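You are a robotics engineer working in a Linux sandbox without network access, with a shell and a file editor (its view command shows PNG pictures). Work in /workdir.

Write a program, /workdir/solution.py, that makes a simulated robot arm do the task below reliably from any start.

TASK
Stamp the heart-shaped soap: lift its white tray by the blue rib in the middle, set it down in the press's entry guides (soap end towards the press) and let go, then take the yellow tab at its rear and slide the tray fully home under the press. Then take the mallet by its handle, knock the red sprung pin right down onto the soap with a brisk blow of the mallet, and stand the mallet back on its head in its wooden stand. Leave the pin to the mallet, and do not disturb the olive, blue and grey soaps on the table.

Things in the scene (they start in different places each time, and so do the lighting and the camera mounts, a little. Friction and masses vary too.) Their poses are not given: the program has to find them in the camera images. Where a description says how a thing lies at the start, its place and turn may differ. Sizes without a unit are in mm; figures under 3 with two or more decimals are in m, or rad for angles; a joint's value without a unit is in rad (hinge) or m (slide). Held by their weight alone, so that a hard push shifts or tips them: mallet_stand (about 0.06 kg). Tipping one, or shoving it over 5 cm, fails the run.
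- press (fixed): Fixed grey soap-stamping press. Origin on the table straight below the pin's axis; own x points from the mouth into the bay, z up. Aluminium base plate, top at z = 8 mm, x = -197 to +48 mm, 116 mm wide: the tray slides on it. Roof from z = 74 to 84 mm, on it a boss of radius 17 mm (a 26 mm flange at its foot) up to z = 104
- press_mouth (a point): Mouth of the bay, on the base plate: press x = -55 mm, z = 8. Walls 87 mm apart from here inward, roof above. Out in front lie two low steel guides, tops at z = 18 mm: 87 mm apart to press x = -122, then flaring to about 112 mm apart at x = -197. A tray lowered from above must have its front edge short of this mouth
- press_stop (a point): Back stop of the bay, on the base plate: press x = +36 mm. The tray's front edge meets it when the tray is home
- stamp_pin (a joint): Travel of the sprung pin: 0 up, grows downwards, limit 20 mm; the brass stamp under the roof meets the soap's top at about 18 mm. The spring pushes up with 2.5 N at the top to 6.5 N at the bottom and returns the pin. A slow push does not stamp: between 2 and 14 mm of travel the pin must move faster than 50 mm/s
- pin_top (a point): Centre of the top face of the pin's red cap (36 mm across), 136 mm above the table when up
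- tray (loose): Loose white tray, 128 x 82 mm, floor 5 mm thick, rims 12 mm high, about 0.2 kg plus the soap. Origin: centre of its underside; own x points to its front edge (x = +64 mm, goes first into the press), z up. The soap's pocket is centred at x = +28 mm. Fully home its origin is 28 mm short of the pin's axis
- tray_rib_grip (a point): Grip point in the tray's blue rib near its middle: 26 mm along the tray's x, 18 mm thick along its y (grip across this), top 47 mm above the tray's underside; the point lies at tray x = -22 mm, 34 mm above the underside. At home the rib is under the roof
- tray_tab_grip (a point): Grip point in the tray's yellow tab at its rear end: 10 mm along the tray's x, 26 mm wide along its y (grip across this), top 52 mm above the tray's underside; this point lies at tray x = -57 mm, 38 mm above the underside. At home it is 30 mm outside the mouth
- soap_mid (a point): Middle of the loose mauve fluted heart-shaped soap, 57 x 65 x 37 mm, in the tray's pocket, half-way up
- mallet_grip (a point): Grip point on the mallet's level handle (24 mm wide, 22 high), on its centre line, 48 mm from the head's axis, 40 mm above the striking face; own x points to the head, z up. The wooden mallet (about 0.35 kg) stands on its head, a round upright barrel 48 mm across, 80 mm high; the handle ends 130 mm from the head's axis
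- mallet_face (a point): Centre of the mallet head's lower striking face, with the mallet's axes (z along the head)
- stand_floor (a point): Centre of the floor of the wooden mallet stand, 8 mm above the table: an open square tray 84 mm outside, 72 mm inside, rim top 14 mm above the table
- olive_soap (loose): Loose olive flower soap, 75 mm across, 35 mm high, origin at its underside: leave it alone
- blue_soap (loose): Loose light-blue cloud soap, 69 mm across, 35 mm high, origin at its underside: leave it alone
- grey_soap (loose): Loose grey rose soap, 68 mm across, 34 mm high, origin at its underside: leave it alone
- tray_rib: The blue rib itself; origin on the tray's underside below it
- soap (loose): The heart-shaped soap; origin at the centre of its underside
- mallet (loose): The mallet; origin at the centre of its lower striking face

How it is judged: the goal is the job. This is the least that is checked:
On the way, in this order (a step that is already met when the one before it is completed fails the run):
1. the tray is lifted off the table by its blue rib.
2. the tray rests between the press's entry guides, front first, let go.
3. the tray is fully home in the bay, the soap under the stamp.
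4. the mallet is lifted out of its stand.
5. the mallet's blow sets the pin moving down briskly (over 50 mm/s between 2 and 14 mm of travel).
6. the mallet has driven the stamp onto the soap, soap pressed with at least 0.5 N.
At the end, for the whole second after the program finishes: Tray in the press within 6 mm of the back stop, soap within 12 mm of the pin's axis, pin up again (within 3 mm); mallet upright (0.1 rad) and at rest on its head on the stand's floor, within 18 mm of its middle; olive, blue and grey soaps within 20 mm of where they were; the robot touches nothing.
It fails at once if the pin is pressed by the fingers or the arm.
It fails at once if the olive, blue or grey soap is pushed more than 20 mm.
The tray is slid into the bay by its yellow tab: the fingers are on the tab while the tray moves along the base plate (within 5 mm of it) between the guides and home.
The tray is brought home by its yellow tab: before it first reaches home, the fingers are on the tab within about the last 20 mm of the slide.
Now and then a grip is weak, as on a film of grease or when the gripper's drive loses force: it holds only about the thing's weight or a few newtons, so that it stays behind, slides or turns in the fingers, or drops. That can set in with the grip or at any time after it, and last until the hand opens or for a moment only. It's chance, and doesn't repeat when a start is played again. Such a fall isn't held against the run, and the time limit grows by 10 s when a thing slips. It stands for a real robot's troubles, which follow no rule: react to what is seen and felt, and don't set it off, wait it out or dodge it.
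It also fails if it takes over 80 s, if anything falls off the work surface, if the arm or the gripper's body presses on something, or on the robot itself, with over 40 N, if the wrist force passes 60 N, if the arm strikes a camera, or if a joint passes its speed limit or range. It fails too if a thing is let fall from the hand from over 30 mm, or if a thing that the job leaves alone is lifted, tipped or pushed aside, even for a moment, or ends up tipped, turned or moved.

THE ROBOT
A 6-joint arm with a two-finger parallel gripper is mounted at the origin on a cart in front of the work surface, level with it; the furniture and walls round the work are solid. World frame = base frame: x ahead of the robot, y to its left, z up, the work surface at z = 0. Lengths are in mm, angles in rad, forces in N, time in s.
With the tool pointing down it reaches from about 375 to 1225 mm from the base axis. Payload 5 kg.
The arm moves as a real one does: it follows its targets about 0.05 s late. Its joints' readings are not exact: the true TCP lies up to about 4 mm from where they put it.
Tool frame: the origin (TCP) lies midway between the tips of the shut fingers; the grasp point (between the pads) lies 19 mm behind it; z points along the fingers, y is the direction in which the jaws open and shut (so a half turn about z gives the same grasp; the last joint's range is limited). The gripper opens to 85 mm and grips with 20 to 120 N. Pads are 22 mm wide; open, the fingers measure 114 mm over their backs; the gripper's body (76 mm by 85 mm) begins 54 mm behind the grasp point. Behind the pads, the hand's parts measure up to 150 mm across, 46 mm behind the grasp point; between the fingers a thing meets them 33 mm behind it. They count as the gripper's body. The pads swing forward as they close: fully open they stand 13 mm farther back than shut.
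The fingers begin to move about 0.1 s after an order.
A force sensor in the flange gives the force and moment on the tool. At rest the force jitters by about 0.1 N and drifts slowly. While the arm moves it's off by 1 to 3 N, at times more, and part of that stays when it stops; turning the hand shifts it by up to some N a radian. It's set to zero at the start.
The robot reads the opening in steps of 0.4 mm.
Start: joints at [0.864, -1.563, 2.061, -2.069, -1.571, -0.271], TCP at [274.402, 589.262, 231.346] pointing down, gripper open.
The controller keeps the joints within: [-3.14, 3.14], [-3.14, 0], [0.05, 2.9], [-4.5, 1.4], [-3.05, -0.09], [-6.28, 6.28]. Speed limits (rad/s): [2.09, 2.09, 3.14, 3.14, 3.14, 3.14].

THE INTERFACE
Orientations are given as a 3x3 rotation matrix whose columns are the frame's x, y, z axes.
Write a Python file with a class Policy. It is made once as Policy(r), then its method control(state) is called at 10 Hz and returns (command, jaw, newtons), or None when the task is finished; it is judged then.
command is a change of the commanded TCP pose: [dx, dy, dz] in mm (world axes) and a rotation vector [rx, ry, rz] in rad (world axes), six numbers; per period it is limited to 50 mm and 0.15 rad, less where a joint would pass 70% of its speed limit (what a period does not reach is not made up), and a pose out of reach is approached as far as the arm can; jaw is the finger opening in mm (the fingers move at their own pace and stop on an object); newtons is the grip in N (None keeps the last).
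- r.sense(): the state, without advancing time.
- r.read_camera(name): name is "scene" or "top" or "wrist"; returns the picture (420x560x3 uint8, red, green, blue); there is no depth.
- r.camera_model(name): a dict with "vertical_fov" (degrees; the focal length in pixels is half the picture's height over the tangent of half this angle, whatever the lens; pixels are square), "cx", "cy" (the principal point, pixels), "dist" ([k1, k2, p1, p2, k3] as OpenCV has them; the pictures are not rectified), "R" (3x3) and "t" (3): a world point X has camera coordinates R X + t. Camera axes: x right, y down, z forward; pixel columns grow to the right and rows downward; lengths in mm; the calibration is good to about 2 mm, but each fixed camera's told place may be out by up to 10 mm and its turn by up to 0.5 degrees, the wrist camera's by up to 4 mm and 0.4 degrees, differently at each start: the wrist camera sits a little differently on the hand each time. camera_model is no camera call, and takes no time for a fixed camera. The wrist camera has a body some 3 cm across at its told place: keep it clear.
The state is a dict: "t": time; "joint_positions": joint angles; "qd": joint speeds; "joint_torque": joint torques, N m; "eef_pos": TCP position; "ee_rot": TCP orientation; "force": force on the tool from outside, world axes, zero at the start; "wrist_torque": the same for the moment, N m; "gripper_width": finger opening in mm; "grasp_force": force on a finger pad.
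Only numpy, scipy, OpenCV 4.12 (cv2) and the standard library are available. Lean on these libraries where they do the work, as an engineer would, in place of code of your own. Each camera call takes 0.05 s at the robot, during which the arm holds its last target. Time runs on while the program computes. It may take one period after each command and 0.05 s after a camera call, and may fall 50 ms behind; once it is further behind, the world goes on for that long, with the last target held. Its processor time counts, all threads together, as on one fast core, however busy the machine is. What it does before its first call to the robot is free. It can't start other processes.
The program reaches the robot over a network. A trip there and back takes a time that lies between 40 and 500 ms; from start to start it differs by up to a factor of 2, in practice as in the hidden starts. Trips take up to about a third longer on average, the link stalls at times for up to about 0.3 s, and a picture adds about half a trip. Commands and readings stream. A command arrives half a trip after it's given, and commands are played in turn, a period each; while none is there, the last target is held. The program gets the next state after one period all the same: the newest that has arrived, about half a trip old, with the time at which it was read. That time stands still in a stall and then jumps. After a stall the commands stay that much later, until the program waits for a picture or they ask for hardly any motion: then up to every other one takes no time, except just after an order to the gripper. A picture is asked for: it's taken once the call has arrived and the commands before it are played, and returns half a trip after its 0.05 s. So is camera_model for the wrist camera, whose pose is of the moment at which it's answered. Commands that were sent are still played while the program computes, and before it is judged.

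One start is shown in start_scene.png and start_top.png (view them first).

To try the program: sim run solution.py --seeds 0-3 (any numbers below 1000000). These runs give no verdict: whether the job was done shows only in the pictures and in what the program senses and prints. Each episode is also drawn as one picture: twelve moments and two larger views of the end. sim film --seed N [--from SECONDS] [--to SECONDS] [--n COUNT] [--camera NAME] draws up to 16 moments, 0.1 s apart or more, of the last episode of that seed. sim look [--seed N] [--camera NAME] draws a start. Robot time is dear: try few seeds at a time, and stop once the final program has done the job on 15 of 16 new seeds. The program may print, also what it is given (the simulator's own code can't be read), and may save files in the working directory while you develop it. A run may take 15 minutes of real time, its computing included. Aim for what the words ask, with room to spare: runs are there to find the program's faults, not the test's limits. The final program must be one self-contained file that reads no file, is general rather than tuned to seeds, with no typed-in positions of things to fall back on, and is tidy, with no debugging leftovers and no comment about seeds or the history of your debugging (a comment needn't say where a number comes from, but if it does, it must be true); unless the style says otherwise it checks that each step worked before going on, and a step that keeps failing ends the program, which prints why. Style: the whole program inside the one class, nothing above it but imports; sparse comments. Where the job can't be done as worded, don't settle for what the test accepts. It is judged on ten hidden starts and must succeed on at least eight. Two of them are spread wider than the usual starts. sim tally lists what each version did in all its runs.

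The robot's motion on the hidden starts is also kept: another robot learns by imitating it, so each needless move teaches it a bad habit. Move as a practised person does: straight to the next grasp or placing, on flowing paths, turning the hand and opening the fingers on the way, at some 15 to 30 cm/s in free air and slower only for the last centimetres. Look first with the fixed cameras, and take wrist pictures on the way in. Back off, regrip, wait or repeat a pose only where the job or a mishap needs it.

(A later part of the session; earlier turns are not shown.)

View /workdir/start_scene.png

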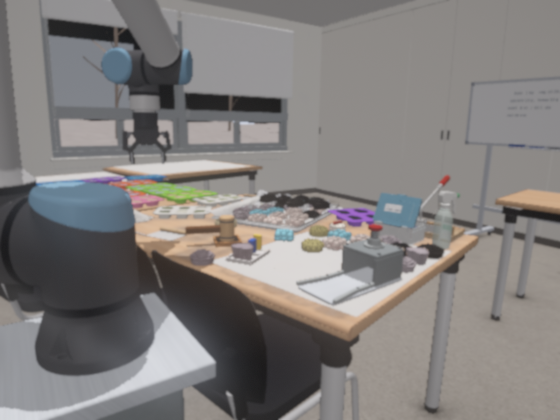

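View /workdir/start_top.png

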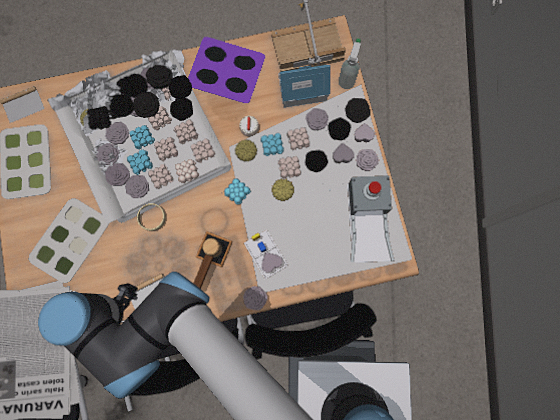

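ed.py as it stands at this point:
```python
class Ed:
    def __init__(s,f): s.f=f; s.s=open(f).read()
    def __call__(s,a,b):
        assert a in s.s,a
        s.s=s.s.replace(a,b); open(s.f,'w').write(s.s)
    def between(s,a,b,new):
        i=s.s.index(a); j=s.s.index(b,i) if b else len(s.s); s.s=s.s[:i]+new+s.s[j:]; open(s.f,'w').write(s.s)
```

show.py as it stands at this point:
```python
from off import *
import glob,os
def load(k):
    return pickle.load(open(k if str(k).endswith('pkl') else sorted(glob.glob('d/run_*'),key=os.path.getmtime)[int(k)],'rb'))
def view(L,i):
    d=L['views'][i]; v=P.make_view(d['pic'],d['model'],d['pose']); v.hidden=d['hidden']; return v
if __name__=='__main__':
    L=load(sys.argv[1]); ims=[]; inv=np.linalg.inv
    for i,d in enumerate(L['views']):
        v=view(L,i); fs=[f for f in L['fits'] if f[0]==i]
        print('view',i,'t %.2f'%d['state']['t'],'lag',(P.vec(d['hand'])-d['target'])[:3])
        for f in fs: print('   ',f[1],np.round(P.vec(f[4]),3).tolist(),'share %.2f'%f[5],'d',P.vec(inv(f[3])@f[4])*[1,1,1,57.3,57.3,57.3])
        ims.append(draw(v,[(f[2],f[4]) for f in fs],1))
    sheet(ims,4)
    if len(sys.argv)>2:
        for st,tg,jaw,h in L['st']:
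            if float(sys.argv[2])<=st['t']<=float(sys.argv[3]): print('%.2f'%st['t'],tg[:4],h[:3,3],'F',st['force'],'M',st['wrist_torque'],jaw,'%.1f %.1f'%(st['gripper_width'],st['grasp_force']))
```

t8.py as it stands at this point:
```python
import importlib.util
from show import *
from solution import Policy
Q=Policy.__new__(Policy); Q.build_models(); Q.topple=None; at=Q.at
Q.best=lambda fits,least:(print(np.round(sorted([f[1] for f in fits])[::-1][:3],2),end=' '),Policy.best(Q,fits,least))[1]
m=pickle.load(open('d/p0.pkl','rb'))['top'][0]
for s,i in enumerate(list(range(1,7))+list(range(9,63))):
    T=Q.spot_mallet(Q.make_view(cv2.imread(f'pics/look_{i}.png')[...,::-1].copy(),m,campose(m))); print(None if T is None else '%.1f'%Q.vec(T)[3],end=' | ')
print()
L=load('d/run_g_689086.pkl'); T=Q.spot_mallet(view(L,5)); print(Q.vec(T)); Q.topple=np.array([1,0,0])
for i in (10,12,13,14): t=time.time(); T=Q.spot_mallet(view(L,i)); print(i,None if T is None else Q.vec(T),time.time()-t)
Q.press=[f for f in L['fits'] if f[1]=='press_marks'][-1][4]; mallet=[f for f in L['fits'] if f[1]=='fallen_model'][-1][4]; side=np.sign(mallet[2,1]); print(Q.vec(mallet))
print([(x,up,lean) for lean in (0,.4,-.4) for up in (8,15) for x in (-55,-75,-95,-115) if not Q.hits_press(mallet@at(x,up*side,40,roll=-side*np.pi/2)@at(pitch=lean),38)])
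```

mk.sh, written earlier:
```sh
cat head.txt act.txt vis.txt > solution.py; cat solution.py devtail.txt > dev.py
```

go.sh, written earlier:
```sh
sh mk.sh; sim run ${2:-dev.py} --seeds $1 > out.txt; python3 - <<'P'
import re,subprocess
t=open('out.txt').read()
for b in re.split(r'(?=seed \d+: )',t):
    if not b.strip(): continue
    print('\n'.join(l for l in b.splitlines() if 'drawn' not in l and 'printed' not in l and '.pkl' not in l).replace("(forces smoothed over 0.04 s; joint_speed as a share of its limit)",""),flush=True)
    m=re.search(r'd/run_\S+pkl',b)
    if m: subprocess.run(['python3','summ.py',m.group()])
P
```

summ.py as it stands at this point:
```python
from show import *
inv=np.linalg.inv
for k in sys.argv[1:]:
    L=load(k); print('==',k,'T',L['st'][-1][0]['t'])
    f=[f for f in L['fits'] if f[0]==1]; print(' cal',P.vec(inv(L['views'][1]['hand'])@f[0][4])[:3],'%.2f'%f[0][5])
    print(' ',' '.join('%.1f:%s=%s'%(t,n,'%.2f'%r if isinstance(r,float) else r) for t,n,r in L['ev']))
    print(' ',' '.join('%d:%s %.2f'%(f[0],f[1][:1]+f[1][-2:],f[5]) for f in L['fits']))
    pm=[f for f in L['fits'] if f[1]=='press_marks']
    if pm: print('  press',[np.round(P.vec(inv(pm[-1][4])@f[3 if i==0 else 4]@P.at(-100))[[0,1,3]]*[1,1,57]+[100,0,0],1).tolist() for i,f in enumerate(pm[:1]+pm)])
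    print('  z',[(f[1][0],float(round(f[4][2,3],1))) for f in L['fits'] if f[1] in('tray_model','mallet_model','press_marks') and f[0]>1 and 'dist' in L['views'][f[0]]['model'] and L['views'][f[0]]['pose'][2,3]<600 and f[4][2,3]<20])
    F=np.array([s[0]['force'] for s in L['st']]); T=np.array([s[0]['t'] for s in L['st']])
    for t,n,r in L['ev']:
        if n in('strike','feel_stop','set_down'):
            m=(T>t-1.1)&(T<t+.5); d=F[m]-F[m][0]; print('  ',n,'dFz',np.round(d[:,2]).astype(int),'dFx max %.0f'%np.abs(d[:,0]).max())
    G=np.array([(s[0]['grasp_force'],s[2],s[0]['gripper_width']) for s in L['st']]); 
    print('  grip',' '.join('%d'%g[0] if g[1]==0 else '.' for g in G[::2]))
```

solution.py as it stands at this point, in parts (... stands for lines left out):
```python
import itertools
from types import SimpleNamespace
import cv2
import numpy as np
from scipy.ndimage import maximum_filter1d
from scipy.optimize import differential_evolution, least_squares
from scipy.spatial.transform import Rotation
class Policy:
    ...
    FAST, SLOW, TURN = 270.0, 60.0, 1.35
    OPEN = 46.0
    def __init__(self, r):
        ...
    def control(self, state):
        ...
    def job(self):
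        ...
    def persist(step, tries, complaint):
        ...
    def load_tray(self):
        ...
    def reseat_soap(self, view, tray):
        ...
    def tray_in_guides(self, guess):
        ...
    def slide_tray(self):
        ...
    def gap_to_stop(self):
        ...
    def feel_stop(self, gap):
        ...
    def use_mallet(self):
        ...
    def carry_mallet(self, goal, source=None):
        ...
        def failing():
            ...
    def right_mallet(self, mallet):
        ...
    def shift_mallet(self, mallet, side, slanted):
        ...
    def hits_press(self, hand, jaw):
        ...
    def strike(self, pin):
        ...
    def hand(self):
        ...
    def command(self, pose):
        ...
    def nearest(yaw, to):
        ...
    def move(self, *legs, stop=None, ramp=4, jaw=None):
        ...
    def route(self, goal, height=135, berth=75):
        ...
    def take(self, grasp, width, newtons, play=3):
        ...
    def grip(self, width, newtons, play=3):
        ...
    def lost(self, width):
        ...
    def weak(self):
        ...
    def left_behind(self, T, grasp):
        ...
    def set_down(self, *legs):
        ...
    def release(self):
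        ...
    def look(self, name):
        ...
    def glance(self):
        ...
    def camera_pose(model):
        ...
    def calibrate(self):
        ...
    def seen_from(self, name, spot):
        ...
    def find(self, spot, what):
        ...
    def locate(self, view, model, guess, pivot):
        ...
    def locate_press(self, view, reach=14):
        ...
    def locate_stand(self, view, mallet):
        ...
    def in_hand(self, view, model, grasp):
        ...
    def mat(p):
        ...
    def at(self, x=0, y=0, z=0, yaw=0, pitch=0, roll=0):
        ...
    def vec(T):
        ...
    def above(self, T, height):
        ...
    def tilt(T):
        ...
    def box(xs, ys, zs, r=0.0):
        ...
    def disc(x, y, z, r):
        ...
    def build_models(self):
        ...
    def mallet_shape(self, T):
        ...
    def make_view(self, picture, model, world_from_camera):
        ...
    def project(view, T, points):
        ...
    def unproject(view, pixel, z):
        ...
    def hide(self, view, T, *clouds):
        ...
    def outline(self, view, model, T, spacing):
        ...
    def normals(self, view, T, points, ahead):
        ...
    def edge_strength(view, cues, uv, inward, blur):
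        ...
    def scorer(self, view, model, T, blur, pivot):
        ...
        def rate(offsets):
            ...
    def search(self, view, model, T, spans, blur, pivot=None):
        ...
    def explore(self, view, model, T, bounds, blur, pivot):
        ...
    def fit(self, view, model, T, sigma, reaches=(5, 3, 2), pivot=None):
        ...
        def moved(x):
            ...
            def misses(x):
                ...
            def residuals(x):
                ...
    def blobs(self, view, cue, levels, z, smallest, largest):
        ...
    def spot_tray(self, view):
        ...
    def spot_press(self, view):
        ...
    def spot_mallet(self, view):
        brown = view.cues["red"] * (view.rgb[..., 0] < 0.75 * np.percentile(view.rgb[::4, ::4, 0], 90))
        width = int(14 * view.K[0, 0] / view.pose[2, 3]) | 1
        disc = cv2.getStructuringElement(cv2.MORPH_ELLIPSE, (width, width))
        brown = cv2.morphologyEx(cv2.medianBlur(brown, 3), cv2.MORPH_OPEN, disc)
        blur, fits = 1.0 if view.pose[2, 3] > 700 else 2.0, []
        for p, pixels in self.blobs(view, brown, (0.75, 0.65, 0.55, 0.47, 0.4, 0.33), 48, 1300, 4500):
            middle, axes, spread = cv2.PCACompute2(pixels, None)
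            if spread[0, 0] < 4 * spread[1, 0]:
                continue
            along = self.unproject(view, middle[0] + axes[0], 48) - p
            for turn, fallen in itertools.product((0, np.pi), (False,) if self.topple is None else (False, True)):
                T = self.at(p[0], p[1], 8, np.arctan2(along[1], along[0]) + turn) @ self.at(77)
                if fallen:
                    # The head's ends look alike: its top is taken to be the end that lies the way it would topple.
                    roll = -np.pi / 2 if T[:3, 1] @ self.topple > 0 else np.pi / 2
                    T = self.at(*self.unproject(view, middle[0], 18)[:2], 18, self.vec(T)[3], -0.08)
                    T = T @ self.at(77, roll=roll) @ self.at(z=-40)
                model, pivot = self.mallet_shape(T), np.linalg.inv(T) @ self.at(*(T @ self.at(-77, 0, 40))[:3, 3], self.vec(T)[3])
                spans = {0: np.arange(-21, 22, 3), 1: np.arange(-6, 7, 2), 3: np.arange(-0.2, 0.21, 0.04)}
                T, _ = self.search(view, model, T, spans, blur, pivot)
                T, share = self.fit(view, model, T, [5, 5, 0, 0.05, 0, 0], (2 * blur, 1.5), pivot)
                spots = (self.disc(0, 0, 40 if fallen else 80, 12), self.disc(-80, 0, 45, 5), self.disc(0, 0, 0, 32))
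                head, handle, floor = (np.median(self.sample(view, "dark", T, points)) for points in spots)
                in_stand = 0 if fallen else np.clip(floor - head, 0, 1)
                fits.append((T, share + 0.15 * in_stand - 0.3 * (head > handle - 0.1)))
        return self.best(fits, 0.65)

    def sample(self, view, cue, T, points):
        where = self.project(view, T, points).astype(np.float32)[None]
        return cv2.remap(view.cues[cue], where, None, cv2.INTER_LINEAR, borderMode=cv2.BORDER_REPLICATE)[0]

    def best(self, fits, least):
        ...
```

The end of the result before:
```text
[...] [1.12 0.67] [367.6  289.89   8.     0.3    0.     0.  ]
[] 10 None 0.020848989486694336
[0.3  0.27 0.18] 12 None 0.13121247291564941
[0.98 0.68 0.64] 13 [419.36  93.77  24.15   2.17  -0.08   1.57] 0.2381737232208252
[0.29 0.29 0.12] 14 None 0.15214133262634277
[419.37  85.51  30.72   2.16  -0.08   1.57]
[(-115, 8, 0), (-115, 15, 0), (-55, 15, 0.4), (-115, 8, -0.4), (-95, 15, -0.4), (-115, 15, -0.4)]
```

```bash
cd /workdir; python3 - <<'E'
from ed import Ed
R=Ed('act.txt')
R("for lean in (0, 0.4, -0.4) for up in (8, 15) for x in (-55, -75, -95, -115)]","for x in (-55, -75, -95, -115) for lean in (0, 0.4, -0.4) for up in (8, 15)]")
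R("""        self.jaw = 38.0
""","""        self.jaw = 38.0
        yield from self.move((mallet @ handle @ at(z=75), 150))
""")
R=Ed('vis.txt')
R("[5, 5, 0, 0.05, 0, 0], (2 * blur, 1.5), pivot)","[5, 5, 4 * (blur - 1), 0.05, 0, 0], (2 * blur, 1.5), pivot)")
E
echo h > d/tag;  echo "[(70,0.9,23.9,9)]" > d/fault; sh go.sh 14 faulty.py;  python3 show.py -1 >/dev/null
```

View /workdir/m.png

```text
seed 14: ran (55.33 s, 2.12 s of it while the program computed)
  peaks : {'wrist_N': 29.22, 'joint_speed': 0.56}
    plan (70, 0.9, 23.9, 9)
1 run
== d/run_h_689086.pkl T 53.6917
 cal [ 0.31 -1.51 -0.25] 0.98
  3.5:take=True 6.5:in_hand=(False, [0.0, 0.0, 0.0]) 6.5:locate_press=True 7.5:set_down=True 8.6:locate_press=True 8.6:load_tray=True 10.8:locate_press=True 10.8:gap_to_stop=3.90 12.2:feel_stop=True 12.4:slide_tray=True 15.6:take=True 17.7:carry_mallet=True 18.1:in_hand=(True, [0.0, 0.0, 0.0]) 18.1:strike=False 18.1:use_mallet=False 22.8:find=False 27.4:take=True 31.3:set_down=True 31.6:shift_mallet=None 31.6:right_mallet=None 31.6:use_mallet=False 36.3:take=True 41.0:set_down=True 42.0:right_mallet=None 42.0:use_mallet=False 46.2:take=True 48.3:carry_mallet=True 48.5:in_hand=(False, [0.0, 0.0, 0.0]) 49.6:strike=True 51.5:carry_mallet=True 51.7:in_hand=(False, [0.0, 0.0, 0.0]) 52.6:set_down=True 52.8:use_mallet=False 53.8:use_mallet=True
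  0:tel 0.73 0:pel 0.87 1:?? 0.98 2:tel 0.92 3:tel 0.73 3:pel 0.74 3:pks 0.97 4:pel 0.58 4:pks 0.92 4:tel 0.75 5:mel 0.89 5:mel 0.94 6:pel 0.65 6:pks 0.82 6:?? 0.67 7:mel 0.96 7:sel 0.74 8:mel 0.20 8:mel 0.19 8:mel 0.25 8:mel 0.24 9:mel 0.47 9:fel 0.47 9:mel 0.48 9:fel 0.34 12:mel 0.13 12:fel 0.45 12:mel 0.35 12:fel 0.95 12:mel 0.21 12:fel 0.41 12:mel 0.22 12:fel 0.55 12:mel 0.22 12:fel 0.28 12:mel 0.18 12:fel 0.28 13:mel 0.46 13:fel 0.56 13:mel 0.92 13:fel 0.97 13:mel 0.46 13:fel 0.56 13:mel 0.87 13:fel 0.97 13:mel 0.31 13:fel 0.19 13:mel 0.12 13:fel 0.19 13:mel 0.33 13:fel 0.22 13:mel 0.28 13:fel 0.45 13:mel 0.42 13:fel 0.57 13:mel 0.44 13:fel 0.52 14:fel 0.97 14:sel 0.00 15:fel 0.90 15:sel 0.79 16:mel 0.92 16:sel 0.77 17:mel 0.69 18:mel 0.71 19:mel 0.94 19:sel 0.70
  press [[0.3, 1.3, -0.2], [0.3, 1.3, -0.3], [0.2, 1.2, -0.2], [-0.0, -0.0, 0.0]]
  z [('t', -0.7), ('p', -1.2), ('p', -0.9), ('t', 7.2), ('p', -0.6), ('m', 5.9), ('m', 6.7), ('m', 5.7), ('m', 3.3), ('m', 7.4), ('m', 7.6), ('m', 6.6), ('m', 6.0), ('m', 6.0)]
   set_down dFz [ 0 -1  0 -1  0  0 -1 -1 -2 -1  2  2  3] dFx max 1
   feel_stop dFz [ 0  0  0 -1  0  0  0  0  0  4  9 12  0  1  1 -1] dFx max 12
   strike dFz [ 0 -1  0  1  3  3  5  3] dFx max 3
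   set_down dFz [ 0 -1  0 -1 -1 -2 -2  0  0 -1 -1 -2 -2 -1  3  3  1] dFx max 1
   set_down dFz [0 1 1 1 0 1 1 1 1 1 1 0 1 4 4] dFx max 1
   strike dFz [ 0  0  0  0 23 14  5 -1 -1 -3  2 -4 -3 -2] dFx max 14
   set_down dFz [0 2 4 6 5 3 4 3 4 3 4 8 8 5] dFx max 1
  grip . . . . . . . . . . . . 0 0 39 39 39 39 39 39 39 39 39 39 39 39 39 39 39 39 39 39 39 . . . . . 0 0 24 24 24 24 24 24 24 24 24 24 24 24 25 . . . . . . . . . . . . . . 0 0 68 68 68 68 68 68 68 4 1 0 0 . . . . . . . . . . . . . . . . . . . . . . . . . . . . . . . . . . . . 0 99 97 97 97 97 97 97 97 97 97 97 97 97 97 97 97 97 97 97 97 . . . . . . . . . . . . . . . . . . . . . 0 0 60 61 61 61 61 61 61 61 61 61 61 61 61 61 61 61 61 61 61 61 61 61 61 61 . . . . . . . . . . . . . . . . . . . . . . 0 0 68 68 68 68 68 68 68 68 68 68 68 68 68 74 70 69 69 69 69 69 69 69 69 69 69 69 69 69 69 69 . . . . . .
```

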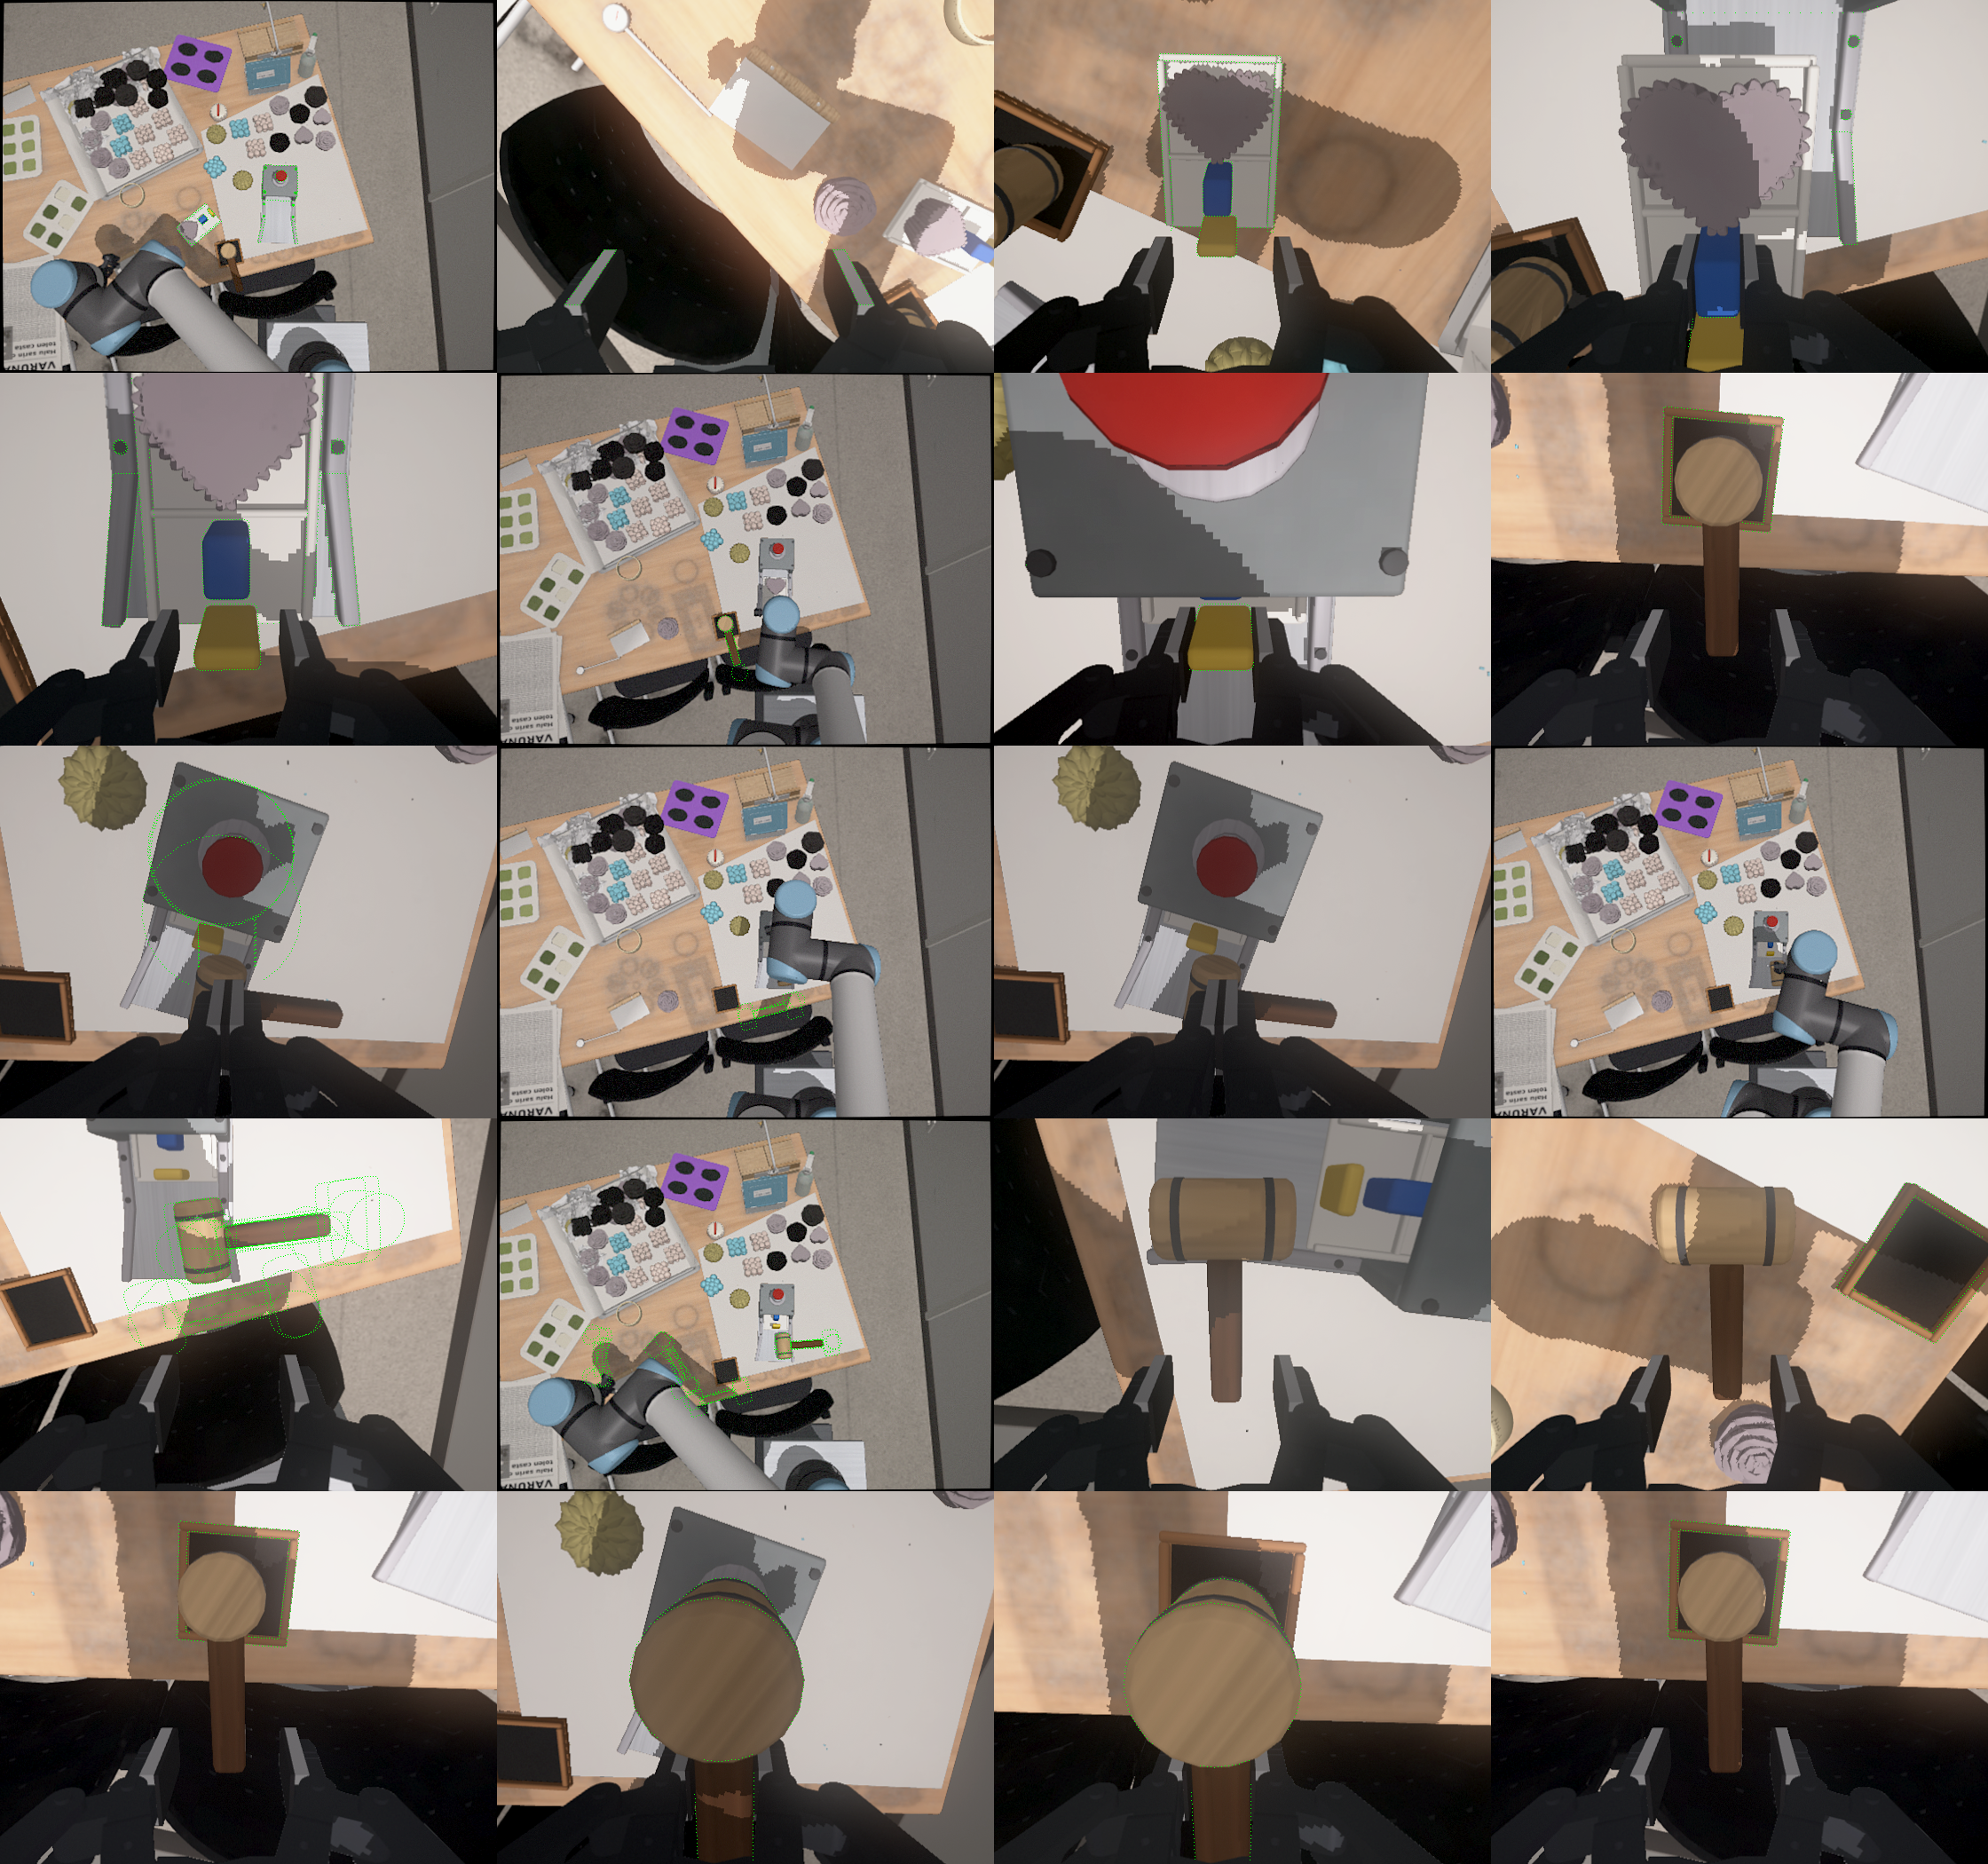

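```bash
cd /workdir; python3 - <<'E'
from ed import Ed
R=Ed('vis.txt')
R.between("                spots =","        return self.best(fits, 0.65)",'''                head, around = self.disc(0, 0, 40 if fallen else 80, 12), self.disc(0, 0, 0, 32)
                on_dark_floor = self.sample(view, "dark", T, around) - self.sample(view, "dark", T, head)
                wooden = self.sample(view, "yellow", T, head) > 0.12
                fits.append((T, share + (0 if fallen else 0.15 * np.clip(on_dark_floor, 0, 1)) - (0 if wooden else 0.3)))
''')
R("return cv2.remap(view.cues[cue], where, None, cv2.INTER_LINEAR, borderMode=cv2.BORDER_REPLICATE)[0]","return np.median(cv2.remap(view.cues[cue], where, None, cv2.INTER_LINEAR))")
R=Ed('summ.py'); R("print('  grip'","0 and print('  grip'")
E
sh mk.sh; sed -i '$d' t8.py; python3 t8.py; echo i > d/tag; sh go.sh 20-27
```

```text
[0.99 0.76 0.51] -0.5 | [1.09 0.26] 0.0 | [1.01 0.59 0.34] -0.1 | [ 1.07  0.7  -0.03] -0.5 | [1.1  0.71 0.06] -0.1 | [1.07 0.62] -0.3 | [0.39 0.09] None | [1.09 0.37 0.2 ] -0.3 | [1.04 0.68 0.53] -0.2 | [1.1 0.7] -0.7 | [0.4  0.39 0.09] None | [1.1  0.57 0.38] -0.2 | [1.04 0.65] -0.1 | [1.04 0.63 0.57] 0.1 | [1.12 0.56 0.43] 0.3 | [0.47 0.19] None | [1.07 0.41 0.3 ] 0.5 | [1.07 0.74] 0.2 | [0.62 0.38] None | [1.02 0.99 0.96] 0.1 | [1.05 0.2 ] 0.1 | [0.99 0.58] 0.3 | [1.1  0.61 0.59] -0.5 | [1.04 0.75 0.44] -0.3 | [1.01 0.78] 0.2 | [1.04 0.46 0.18] -0.2 | [0.98 0.54] -0.2 | [1.04 0.29] 0.4 | [1.12 0.57 0.52] -0.2 | [1.1  0.43 0.14] -0.3 | [1.04 0.44] -0.2 | [1.1  0.28] 0.6 | [1.01 0.83 0.69] -0.0 | [ 1.12  0.79 -0.04] -0.2 | [0.36 0.23] None | [1.08 1.05 0.73] 0.2 | [1.04 0.96 0.43] -0.4 | [1.02 0.72 0.58] 0.3 | [0.59 0.12] None | [1.1  1.07 0.67] 0.7 | [0.94 0.63 0.54] -0.1 | [1.01 0.53] -0.1 | [1.12 0.38] 0.5 | [1.04 0.51 0.37] 0.5 | [0.9  0.31] 0.0 | [1.1  0.56 0.56] -0.2 | [1.1  0.59 0.43] 0.0 | [1.09 0.47 0.41] -0.3 | [] None | [1.   0.26] -0.2 | [0.99 0.91 0.45] 0.1 | [1.1  0.84 0.52] 0.5 | [1.1  0.51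 0.42] 0.1 | [0.92 0.4  0.28] -0.2 | [1.06 0.49] -0.2 | [0.83 0.13 0.11] -0.1 | [1.1  0.46] 0.2 | [1.12 0.45 0.38] -0.7 | [1.   0.08] -0.2 | [0.99 0.77 0.55] 0.5 | 
[1.12 0.67] [367.6  289.89   8.     0.3    0.     0.  ]
[] 10 None 0.018875598907470703
[0.3  0.17 0.16] 12 None 0.12555551528930664
[0.98 0.68 0.64] 13 [419.36  93.77  24.15   2.17  -0.08   1.57] 0.21019864082336426
[0.3  0.12 0.06] 14 None 0.1281428337097168
[419.37  85.51  30.72   2.16  -0.08   1.57]
seed 20: ran (30.48 s, 1.32 s of it while the program computed)
  peaks : {'wrist_N': 33.11, 'joint_speed': 0.36}
== d/run_i_272024.pkl T 28.9083
 cal [ 2.26 -0.74  0.53] 0.89
  4.4:take=True 4.9:load_tray=False 5.6:reseat_soap=False 7.1:take=True 10.0:in_hand=(False, [0.0, 0.0, 0.0]) 10.0:locate_press=True 11.0:set_down=True 12.1:locate_press=True 12.1:load_tray=True 14.3:locate_press=True 14.3:gap_to_stop=3.18 15.6:feel_stop=True 15.9:slide_tray=True 20.0:take=True 22.8:carry_mallet=True 23.1:in_hand=(False, [0.0, 0.0, 0.0]) 24.1:strike=True 26.7:carry_mallet=True 27.0:in_hand=(False, [0.0, 0.0, 0.0]) 27.8:set_down=True 28.0:use_mallet=False 29.0:use_mallet=True
  0:tel 0.83 0:pel 0.68 1:?? 0.89 2:tel 0.82 3:tel 0.82 4:tel 0.72 4:pel 0.70 4:pks 1.00 5:pel 0.54 5:pks 1.00 5:tel 0.73 6:mel 0.66 6:mel 0.92 6:mel 0.70 6:mel 0.92 6:mel 0.27 6:mel 0.33 7:pel 0.72 7:pks 0.84 7:?? 0.61 8:mel 0.95 8:sel 0.63 9:mel 0.88 10:mel 0.68 11:mel 0.96 11:sel 0.68
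  press [[0.0, 1.4, 0.0], [0.1, 1.5, -0.2], [0.2, 1.3, -0.2], [-0.0, 0.0, -0.0]]
  z [('t', -0.4), ('t', -0.4), ('p', -1.1), ('p', -0.9), ('t', 6.3), ('p', -0.7), ('m', 6.6), ('m', 6.4)]
   set_down dFz [ 0  1  1  1 -1 -1  0 -2 -1 -1  0  3  3  1] dFx max 3
   feel_stop dFz [ 0  0  1  0  1  1  1  1  2  6 10  1  1  2  2] dFx max 10
   strike dFz [ 0 -1 -1  4  4  4 16  2  1 -3 -3 -2 -3 -3] dFx max 2
   set_down dFz [0 1 3 4 3 2 1 0 1 1 1 5 5 4] dFx max 2
seed 21: ran (26.44 s, 0.88 s of it while the program computed)
  peaks : {'wrist_N': 28.56, 'joint_speed': 0.45}
== d/run_i_137830.pkl T 24.8417
 cal [ 3.26 -0.58 -0.26] 0.98
  4.1:take=True 7.7:in_hand=(False, [0.0, 0.0, 0.0]) 7.7:locate_press=True 8.7:set_down=True 9.7:locate_press=True 9.7:load_tray=True 11.8:locate_press=True 11.8:gap_to_stop=2.80 13.0:feel_stop=True 13.2:slide_tray=True 16.8:take=True 19.2:carry_mallet=True 19.5:in_hand=(False, [0.0, 0.0, 0.0]) 20.4:strike=True 22.7:carry_mallet=True 22.9:in_hand=(False, [0.0, 0.0, 0.0]) 23.7:set_down=True 23.9:use_mallet=False 25.0:use_mallet=True
  0:tel 0.76 0:pel 0.76 1:?? 0.98 2:tel 0.79 3:tel 0.76 3:pel 0.73 3:pks 0.97 4:pel 0.62 4:pks 0.88 4:tel 0.77 5:mel 0.69 5:mel 0.78 5:mel 0.43 5:mel 0.55 6:pel 0.36 6:pks 0.83 6:?? 0.56 7:mel 0.93 7:sel 0.88 8:mel 0.80 9:mel 0.78 10:mel 0.97 10:sel 0.77
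  press [[-0.0, 0.4, 0.2], [0.2, 1.0, -0.2], [0.1, 1.1, -0.1], [-0.0, -0.0, -0.0]]
  z [('t', -2.1), ('p', -1.6), ('p', -1.6), ('t', 5.4), ('p', -0.8), ('m', 6.4), ('m', 6.6)]
   set_down dFz [ 0  0 -1  0 -1 -1 -2 -2 -3 -2  2  2  2] dFx max 2
   feel_stop dFz [ 0  0  0 -1 -1  0 -1  0  1  4  7  0  1  0 -2] dFx max 7
   strike dFz [ 0  0 -1 -1 -4 13  6 -1  0 -1  1 -4 -3 -3] dFx max 2
   set_down dFz [ 0  0  2  3  1  0  0  1 -1  0  0  4  3  1] dFx max 1
seed 22: ran (28.57 s, 1.02 s of it while the program computed)
  peaks : {'wrist_N': 28.87, 'joint_speed': 0.42}
== d/run_i_453793.pkl T 26.9083
 cal [ 0.34 -1.03 -2.61] 0.95
  4.6:take=True 8.2:in_hand=(False, [0.0, 0.0, 0.0]) 8.2:locate_press=True 9.3:set_down=True 10.5:locate_press=True 10.5:load_tray=True 12.7:locate_press=True 12.7:gap_to_stop=2.35 14.2:feel_stop=True 14.5:slide_tray=True 18.4:take=True 20.9:carry_mallet=True 21.3:in_hand=(False, [0.0, 0.0, 0.0]) 22.3:strike=True 24.6:carry_mallet=True 24.9:in_hand=(False, [0.0, 0.0, 0.0]) 25.7:set_down=True 26.0:use_mallet=False 27.1:use_mallet=True
  0:tel 0.75 0:pel 0.81 0:pel 0.29 1:?? 0.95 2:tel 0.86 3:tel 0.79 3:pel 0.76 3:pks 0.97 4:pel 0.59 4:pks 1.00 4:tel 0.75 5:mel 0.68 5:mel 0.97 6:pel 0.57 6:pks 0.90 6:?? 0.57 7:mel 0.95 7:sel 0.79 8:mel 0.84 9:mel 0.78 10:mel 0.95 10:sel 0.87
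  press [[1.1, 0.8, 0.1], [1.2, 1.2, -0.1], [0.8, 1.2, -0.1], [-0.0, -0.0, -0.0]]
  z [('t', -1.5), ('p', -0.5), ('p', -0.4), ('t', 6.5), ('p', -0.2), ('m', 6.7), ('m', 6.6)]
   set_down dFz [ 0  0  0  0  1  1 -1 -1  0 -1  0  1  3  3  3] dFx max 2
   feel_stop dFz [0 0 0 0 0 1 0 0 2 6 7 0 0 1 1] dFx max 7
   strike dFz [ 0 -2 -1  0  2 20 11  3  2 -3 -3 -1 -3 -2] dFx max 2
   set_down dFz [0 1 1 0 2 1 1 1 1 0 1 1 5 5] dFx max 2
seed 23: ran (25.52 s, 1.07 s of it while the program computed)
  peaks : {'wrist_N': 26.68, 'joint_speed': 0.4}
== d/run_i_357765.pkl T 23.8417
 cal [ 1.4  -0.82  2.92] 0.89
  4.1:take=True 7.0:in_hand=(False, [0.0, 0.0, 0.0]) 7.0:locate_press=True 8.1:set_down=True 9.5:locate_press=True 9.5:load_tray=True 11.7:locate_press=True 11.7:gap_to_stop=3.51 13.2:feel_stop=True 13.5:slide_tray=True 16.6:take=True 18.5:carry_mallet=True 18.8:in_hand=(False, [0.0, 0.0, 0.0]) 19.8:strike=True 21.5:carry_mallet=True 21.8:in_hand=(False, [0.0, 0.0, 0.0]) 22.6:set_down=True 22.9:use_mallet=False 24.1:use_mallet=True
  0:tel 0.87 0:pel 0.87 0:pel 0.29 1:?? 0.89 2:tel 0.81 3:tel 0.79 3:pel 0.94 3:pks 1.00 4:pel 0.63 4:pks 1.00 4:tel 0.69 5:mel 0.62 5:mel 0.91 5:mel 0.45 5:mel 0.51 5:mel 0.31 5:mel 0.30 6:pel 0.73 6:pks 0.85 6:?? 0.56 7:mel 0.98 7:sel 0.72 8:mel 0.83 9:mel 0.82 10:mel 0.97 10:sel 0.72
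  press [[-0.3, 0.8, 0.0], [-0.2, 0.8, -0.1], [0.1, 0.7, -0.1], [-0.0, -0.0, 0.0]]
  z [('t', -1.1), ('p', -1.8), ('p', -1.6), ('t', 6.0), ('p', -1.4), ('m', 5.8), ('m', 5.7)]
   set_down dFz [ 0  0  1  1  1  1  1  1  0 -1  0  0  1  4] dFx max 2
   feel_stop dFz [ 0  0  0  0  0  0  0  1  1  8 15 10 -1  1  1 -1] dFx max 15
   strike dFz [ 0  0 -1  1 33 15  6 -1 -1 -3  1 -4 -3 -3] dFx max 18
   set_down dFz [0 2 3 4 4 0 3 2 1 2 2 2 5 5] dFx max 3
seed 24: ran (25.42 s, 1.34 s of it while the program computed)
  peaks : {'wrist_N': 31.93, 'joint_speed': 0.32}
== d/run_i_953081.pkl T 23.8
 cal [ 4.89  2.5  -2.5 ] 0.93
  3.7:take=True 6.3:in_hand=(False, [-2.21, -0.05, 0.1]) 6.3:locate_press=True 7.7:set_down=True 8.8:locate_press=True 8.8:load_tray=True 11.4:locate_press=True 11.4:gap_to_stop=2.72 12.7:feel_stop=False 12.9:locate_press=True 12.9:gap_to_stop=-0.48 13.2:slide_tray=True 16.3:take=True 18.3:carry_mallet=True 18.6:in_hand=(False, [0.0, 0.0, 0.0]) 19.6:strike=True 21.4:carry_mallet=True 21.9:in_hand=(False, [0.0, 0.0, 0.0]) 22.7:set_down=True 22.9:use_mallet=False 24.0:use_mallet=True
  0:tel 0.75 0:pel 0.86 0:pel 0.29 1:?? 0.93 2:tel 0.93 3:tel 0.56 3:tel 0.46 3:tel 0.43 3:tel 0.44 3:pel 0.90 3:pks 1.00 4:pel 0.57 4:pks 0.83 4:tel 0.63 5:mel 0.73 5:mel 0.95 5:mel 0.42 5:mel 0.55 6:pel 0.58 6:pks 0.88 6:?? 0.63 7:pel 0.53 7:pks 0.84 7:?? 0.82 8:mel 0.89 8:sel 0.80 9:mel 0.79 10:mel 0.75 11:mel 0.95 11:sel 0.80
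  press [[0.8, 1.1, -0.0], [0.8, 1.5, -0.1], [0.7, 1.4, -0.1], [-0.1, 0.0, -0.0], [-0.0, 0.0, -0.0]]
  z [('t', -1.6), ('p', -1.1), ('p', -0.9), ('t', 6.1), ('p', -0.7), ('p', -0.7), ('m', 6.0), ('m', 5.9)]
   set_down dFz [ 0  1  2  1  1 -1 -1 -1  0 18 20  3  3  3  3] dFx max 2
   feel_stop dFz [0 0 0 0 0 0 0 0 1 2 2 1 1 2] dFx max 2
   strike dFz [ 0  0 -1  0 35 14  9  0 -1 -2  2 -4 -1 -3] dFx max 17
   set_down dFz [ 0  0  0 -1 -2 -2 -3 -2 -2  2  1  0  0] dFx max 1
seed 25: ran (25.7 s, 0.86 s of it while the program computed)
  peaks : {'wrist_N': 25.04, 'joint_speed': 0.37}
== d/run_i_402700.pkl T 24.0417
 cal [ 0.22  1.91 -0.64] 0.95
  4.0:take=True 7.5:in_hand=(False, [0.0, 0.0, 0.0]) 7.5:locate_press=True 8.6:set_down=True 9.8:locate_press=True 9.8:load_tray=True 12.1:locate_press=True 12.1:gap_to_stop=2.46 13.3:feel_stop=False 13.6:locate_press=True 13.6:gap_to_stop=-0.55 13.8:slide_tray=True 16.9:take=True 18.7:carry_mallet=True 19.0:in_hand=(False, [0.0, 0.0, 0.0]) 20.1:strike=True 21.8:carry_mallet=True 22.1:in_hand=(False, [0.0, 0.0, 0.0]) 22.8:set_down=True 23.1:use_mallet=False 24.2:use_mallet=True
  0:tel 0.90 0:pel 0.81 1:?? 0.95 2:tel 0.88 3:tel 0.77 3:pel 0.78 3:pks 1.00 4:pel 0.60 4:pks 1.00 4:tel 0.74 5:mel 0.55 5:mel 0.94 5:mel 0.58 5:mel 0.42 6:pel 0.56 6:pks 0.80 6:?? 0.67 7:pel 0.55 7:pks 0.80 7:?? 0.92 8:mel 0.91 8:sel 0.85 9:mel 0.79 10:mel 0.78 11:mel 0.91 11:sel 0.86
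  press [[0.8, 1.6, -0.2], [0.7, 1.6, -0.2], [0.7, 1.4, -0.3], [-0.1, 0.0, 0.0], [0.0, -0.0, -0.0]]
  z [('t', -0.5), ('p', -0.8), ('p', -0.3), ('t', 6.4), ('p', -0.3), ('p', -0.4), ('m', 6.5), ('m', 6.1)]
   set_down dFz [ 0 -1 -2  0 -1 -1 -2 -1 -1 -1 -1 -1  2  2] dFx max 2
   feel_stop dFz [0 0 1 1 1 1 1 1 1 1 1 2 1 1] dFx max 1
   strike dFz [ 0  0  0  1  4 21 11  5  2  0  1 -1 -1  0] dFx max 3
   set_down dFz [ 0  0  0  0  0 -1  0 -2  1  1  0  0  2  2] dFx max 1
seed 26: ran (24.4 s, 0.97 s of it while the program computed)
  peaks : {'wrist_N': 28.47, 'joint_speed': 0.4}
== d/run_i_336393.pkl T 22.7667
 cal [-0.9   0.32  0.09] 0.98
  3.5:take=True 6.3:in_hand=(False, [0.0, 0.0, 0.0]) 6.3:locate_press=True 7.3:set_down=True 8.5:locate_press=True 8.5:load_tray=True 10.7:locate_press=True 10.7:gap_to_stop=2.75 12.1:feel_stop=True 12.4:slide_tray=True 15.6:take=True 17.5:carry_mallet=True 17.8:in_hand=(False, [0.0, 0.0, 0.0]) 18.8:strike=True 20.5:carry_mallet=True 20.8:in_hand=(False, [0.0, 0.0, 0.0]) 21.7:set_down=True 21.9:use_mallet=False 22.9:use_mallet=True
  0:tel 0.76 0:pel 0.86 1:?? 0.98 2:tel 0.92 3:tel 0.81 3:pel 0.81 3:pks 0.97 4:pel 0.63 4:pks 1.00 4:tel 0.72 5:mel 0.70 5:mel 0.83 6:pel 0.46 6:pks 0.86 6:?? 0.60 7:mel 0.94 7:sel 0.83 8:mel 0.82 9:mel 0.81 10:mel 0.88 10:sel 0.74
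  press [[0.2, 1.2, -0.1], [0.1, 1.3, -0.2], [0.2, 1.0, -0.2], [0.0, 0.0, 0.0]]
  z [('t', -0.4), ('p', -1.0), ('p', -0.7), ('t', 5.9), ('p', -0.5), ('m', 6.4), ('m', 6.5)]
   set_down dFz [ 0 -1 -1 -3 -2 -1  0 -2 -2 -1  0  2  2  1] dFx max 2
   feel_stop dFz [ 0  0  0  0 -1  0  0  0  3  4  6 10  7 -1  1  1] dFx max 13
   strike dFz [ 0  1  2  1  3 19 12  4  1  0  0 -1  0  1] dFx max 4
   set_down dFz [ 0  1  3  0  0  1 -1 -1  0  0  3  3  4] dFx max 1
seed 27: ran (25.29 s, 0.99 s of it while the program computed)
  peaks : {'wrist_N': 28.95, 'joint_speed': 0.35}
8 run
== d/run_i_720600.pkl T 23.6667
 cal [ 2.03 -2.82 -2.56] 0.95
  4.0:take=True 6.6:in_hand=(False, [0.0, 0.0, 0.0]) 6.6:locate_press=True 7.7:set_down=True 9.0:locate_press=True 9.0:load_tray=True 11.2:locate_press=True 11.2:gap_to_stop=3.13 12.5:feel_stop=True 12.7:slide_tray=True 16.1:take=True 18.1:carry_mallet=True 18.6:in_hand=(False, [0.0, 0.0, 0.0]) 19.6:strike=True 21.5:carry_mallet=True 21.7:in_hand=(False, [0.0, 0.0, 0.0]) 22.6:set_down=True 22.8:use_mallet=False 23.8:use_mallet=True
  0:tel 0.81 0:pel 0.82 1:?? 0.95 2:tel 0.84 3:tel 0.73 3:pel 0.86 3:pks 1.00 4:pel 0.81 4:pks 0.92 4:tel 0.80 5:mel 0.46 5:mel 0.92 5:mel 0.56 5:mel 0.39 6:pel 0.64 6:pks 0.85 6:?? 0.61 7:mel 0.96 7:sel 0.85 8:mel 0.86 9:mel 0.73 10:mel 0.96 10:sel 0.88
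  press [[0.5, 0.8, 0.1], [0.5, 0.7, -0.1], [0.3, 0.9, -0.0], [0.0, 0.0, 0.0]]
  z [('t', 0.1), ('p', -0.7), ('p', -0.8), ('t', 5.8), ('p', -0.6), ('m', 6.9), ('m', 6.7)]
   set_down dFz [ 0  0  1  0  1 -1  0 -1 -1 -2 -1 -1  3  3  3] dFx max 2
   feel_stop dFz [ 0  0  0  0  0 -1 -1 -1  0  2  6 10 -1  0  0 -1] dFx max 12
   strike dFz [ 0 -2 -2  0 -3 18  9  0 -1 -1  1 -3 -3 -2] dFx max 3
   set_down dFz [0 2 4 3 1 1 1 0 0 1 5 4 2] dFx max 2
```

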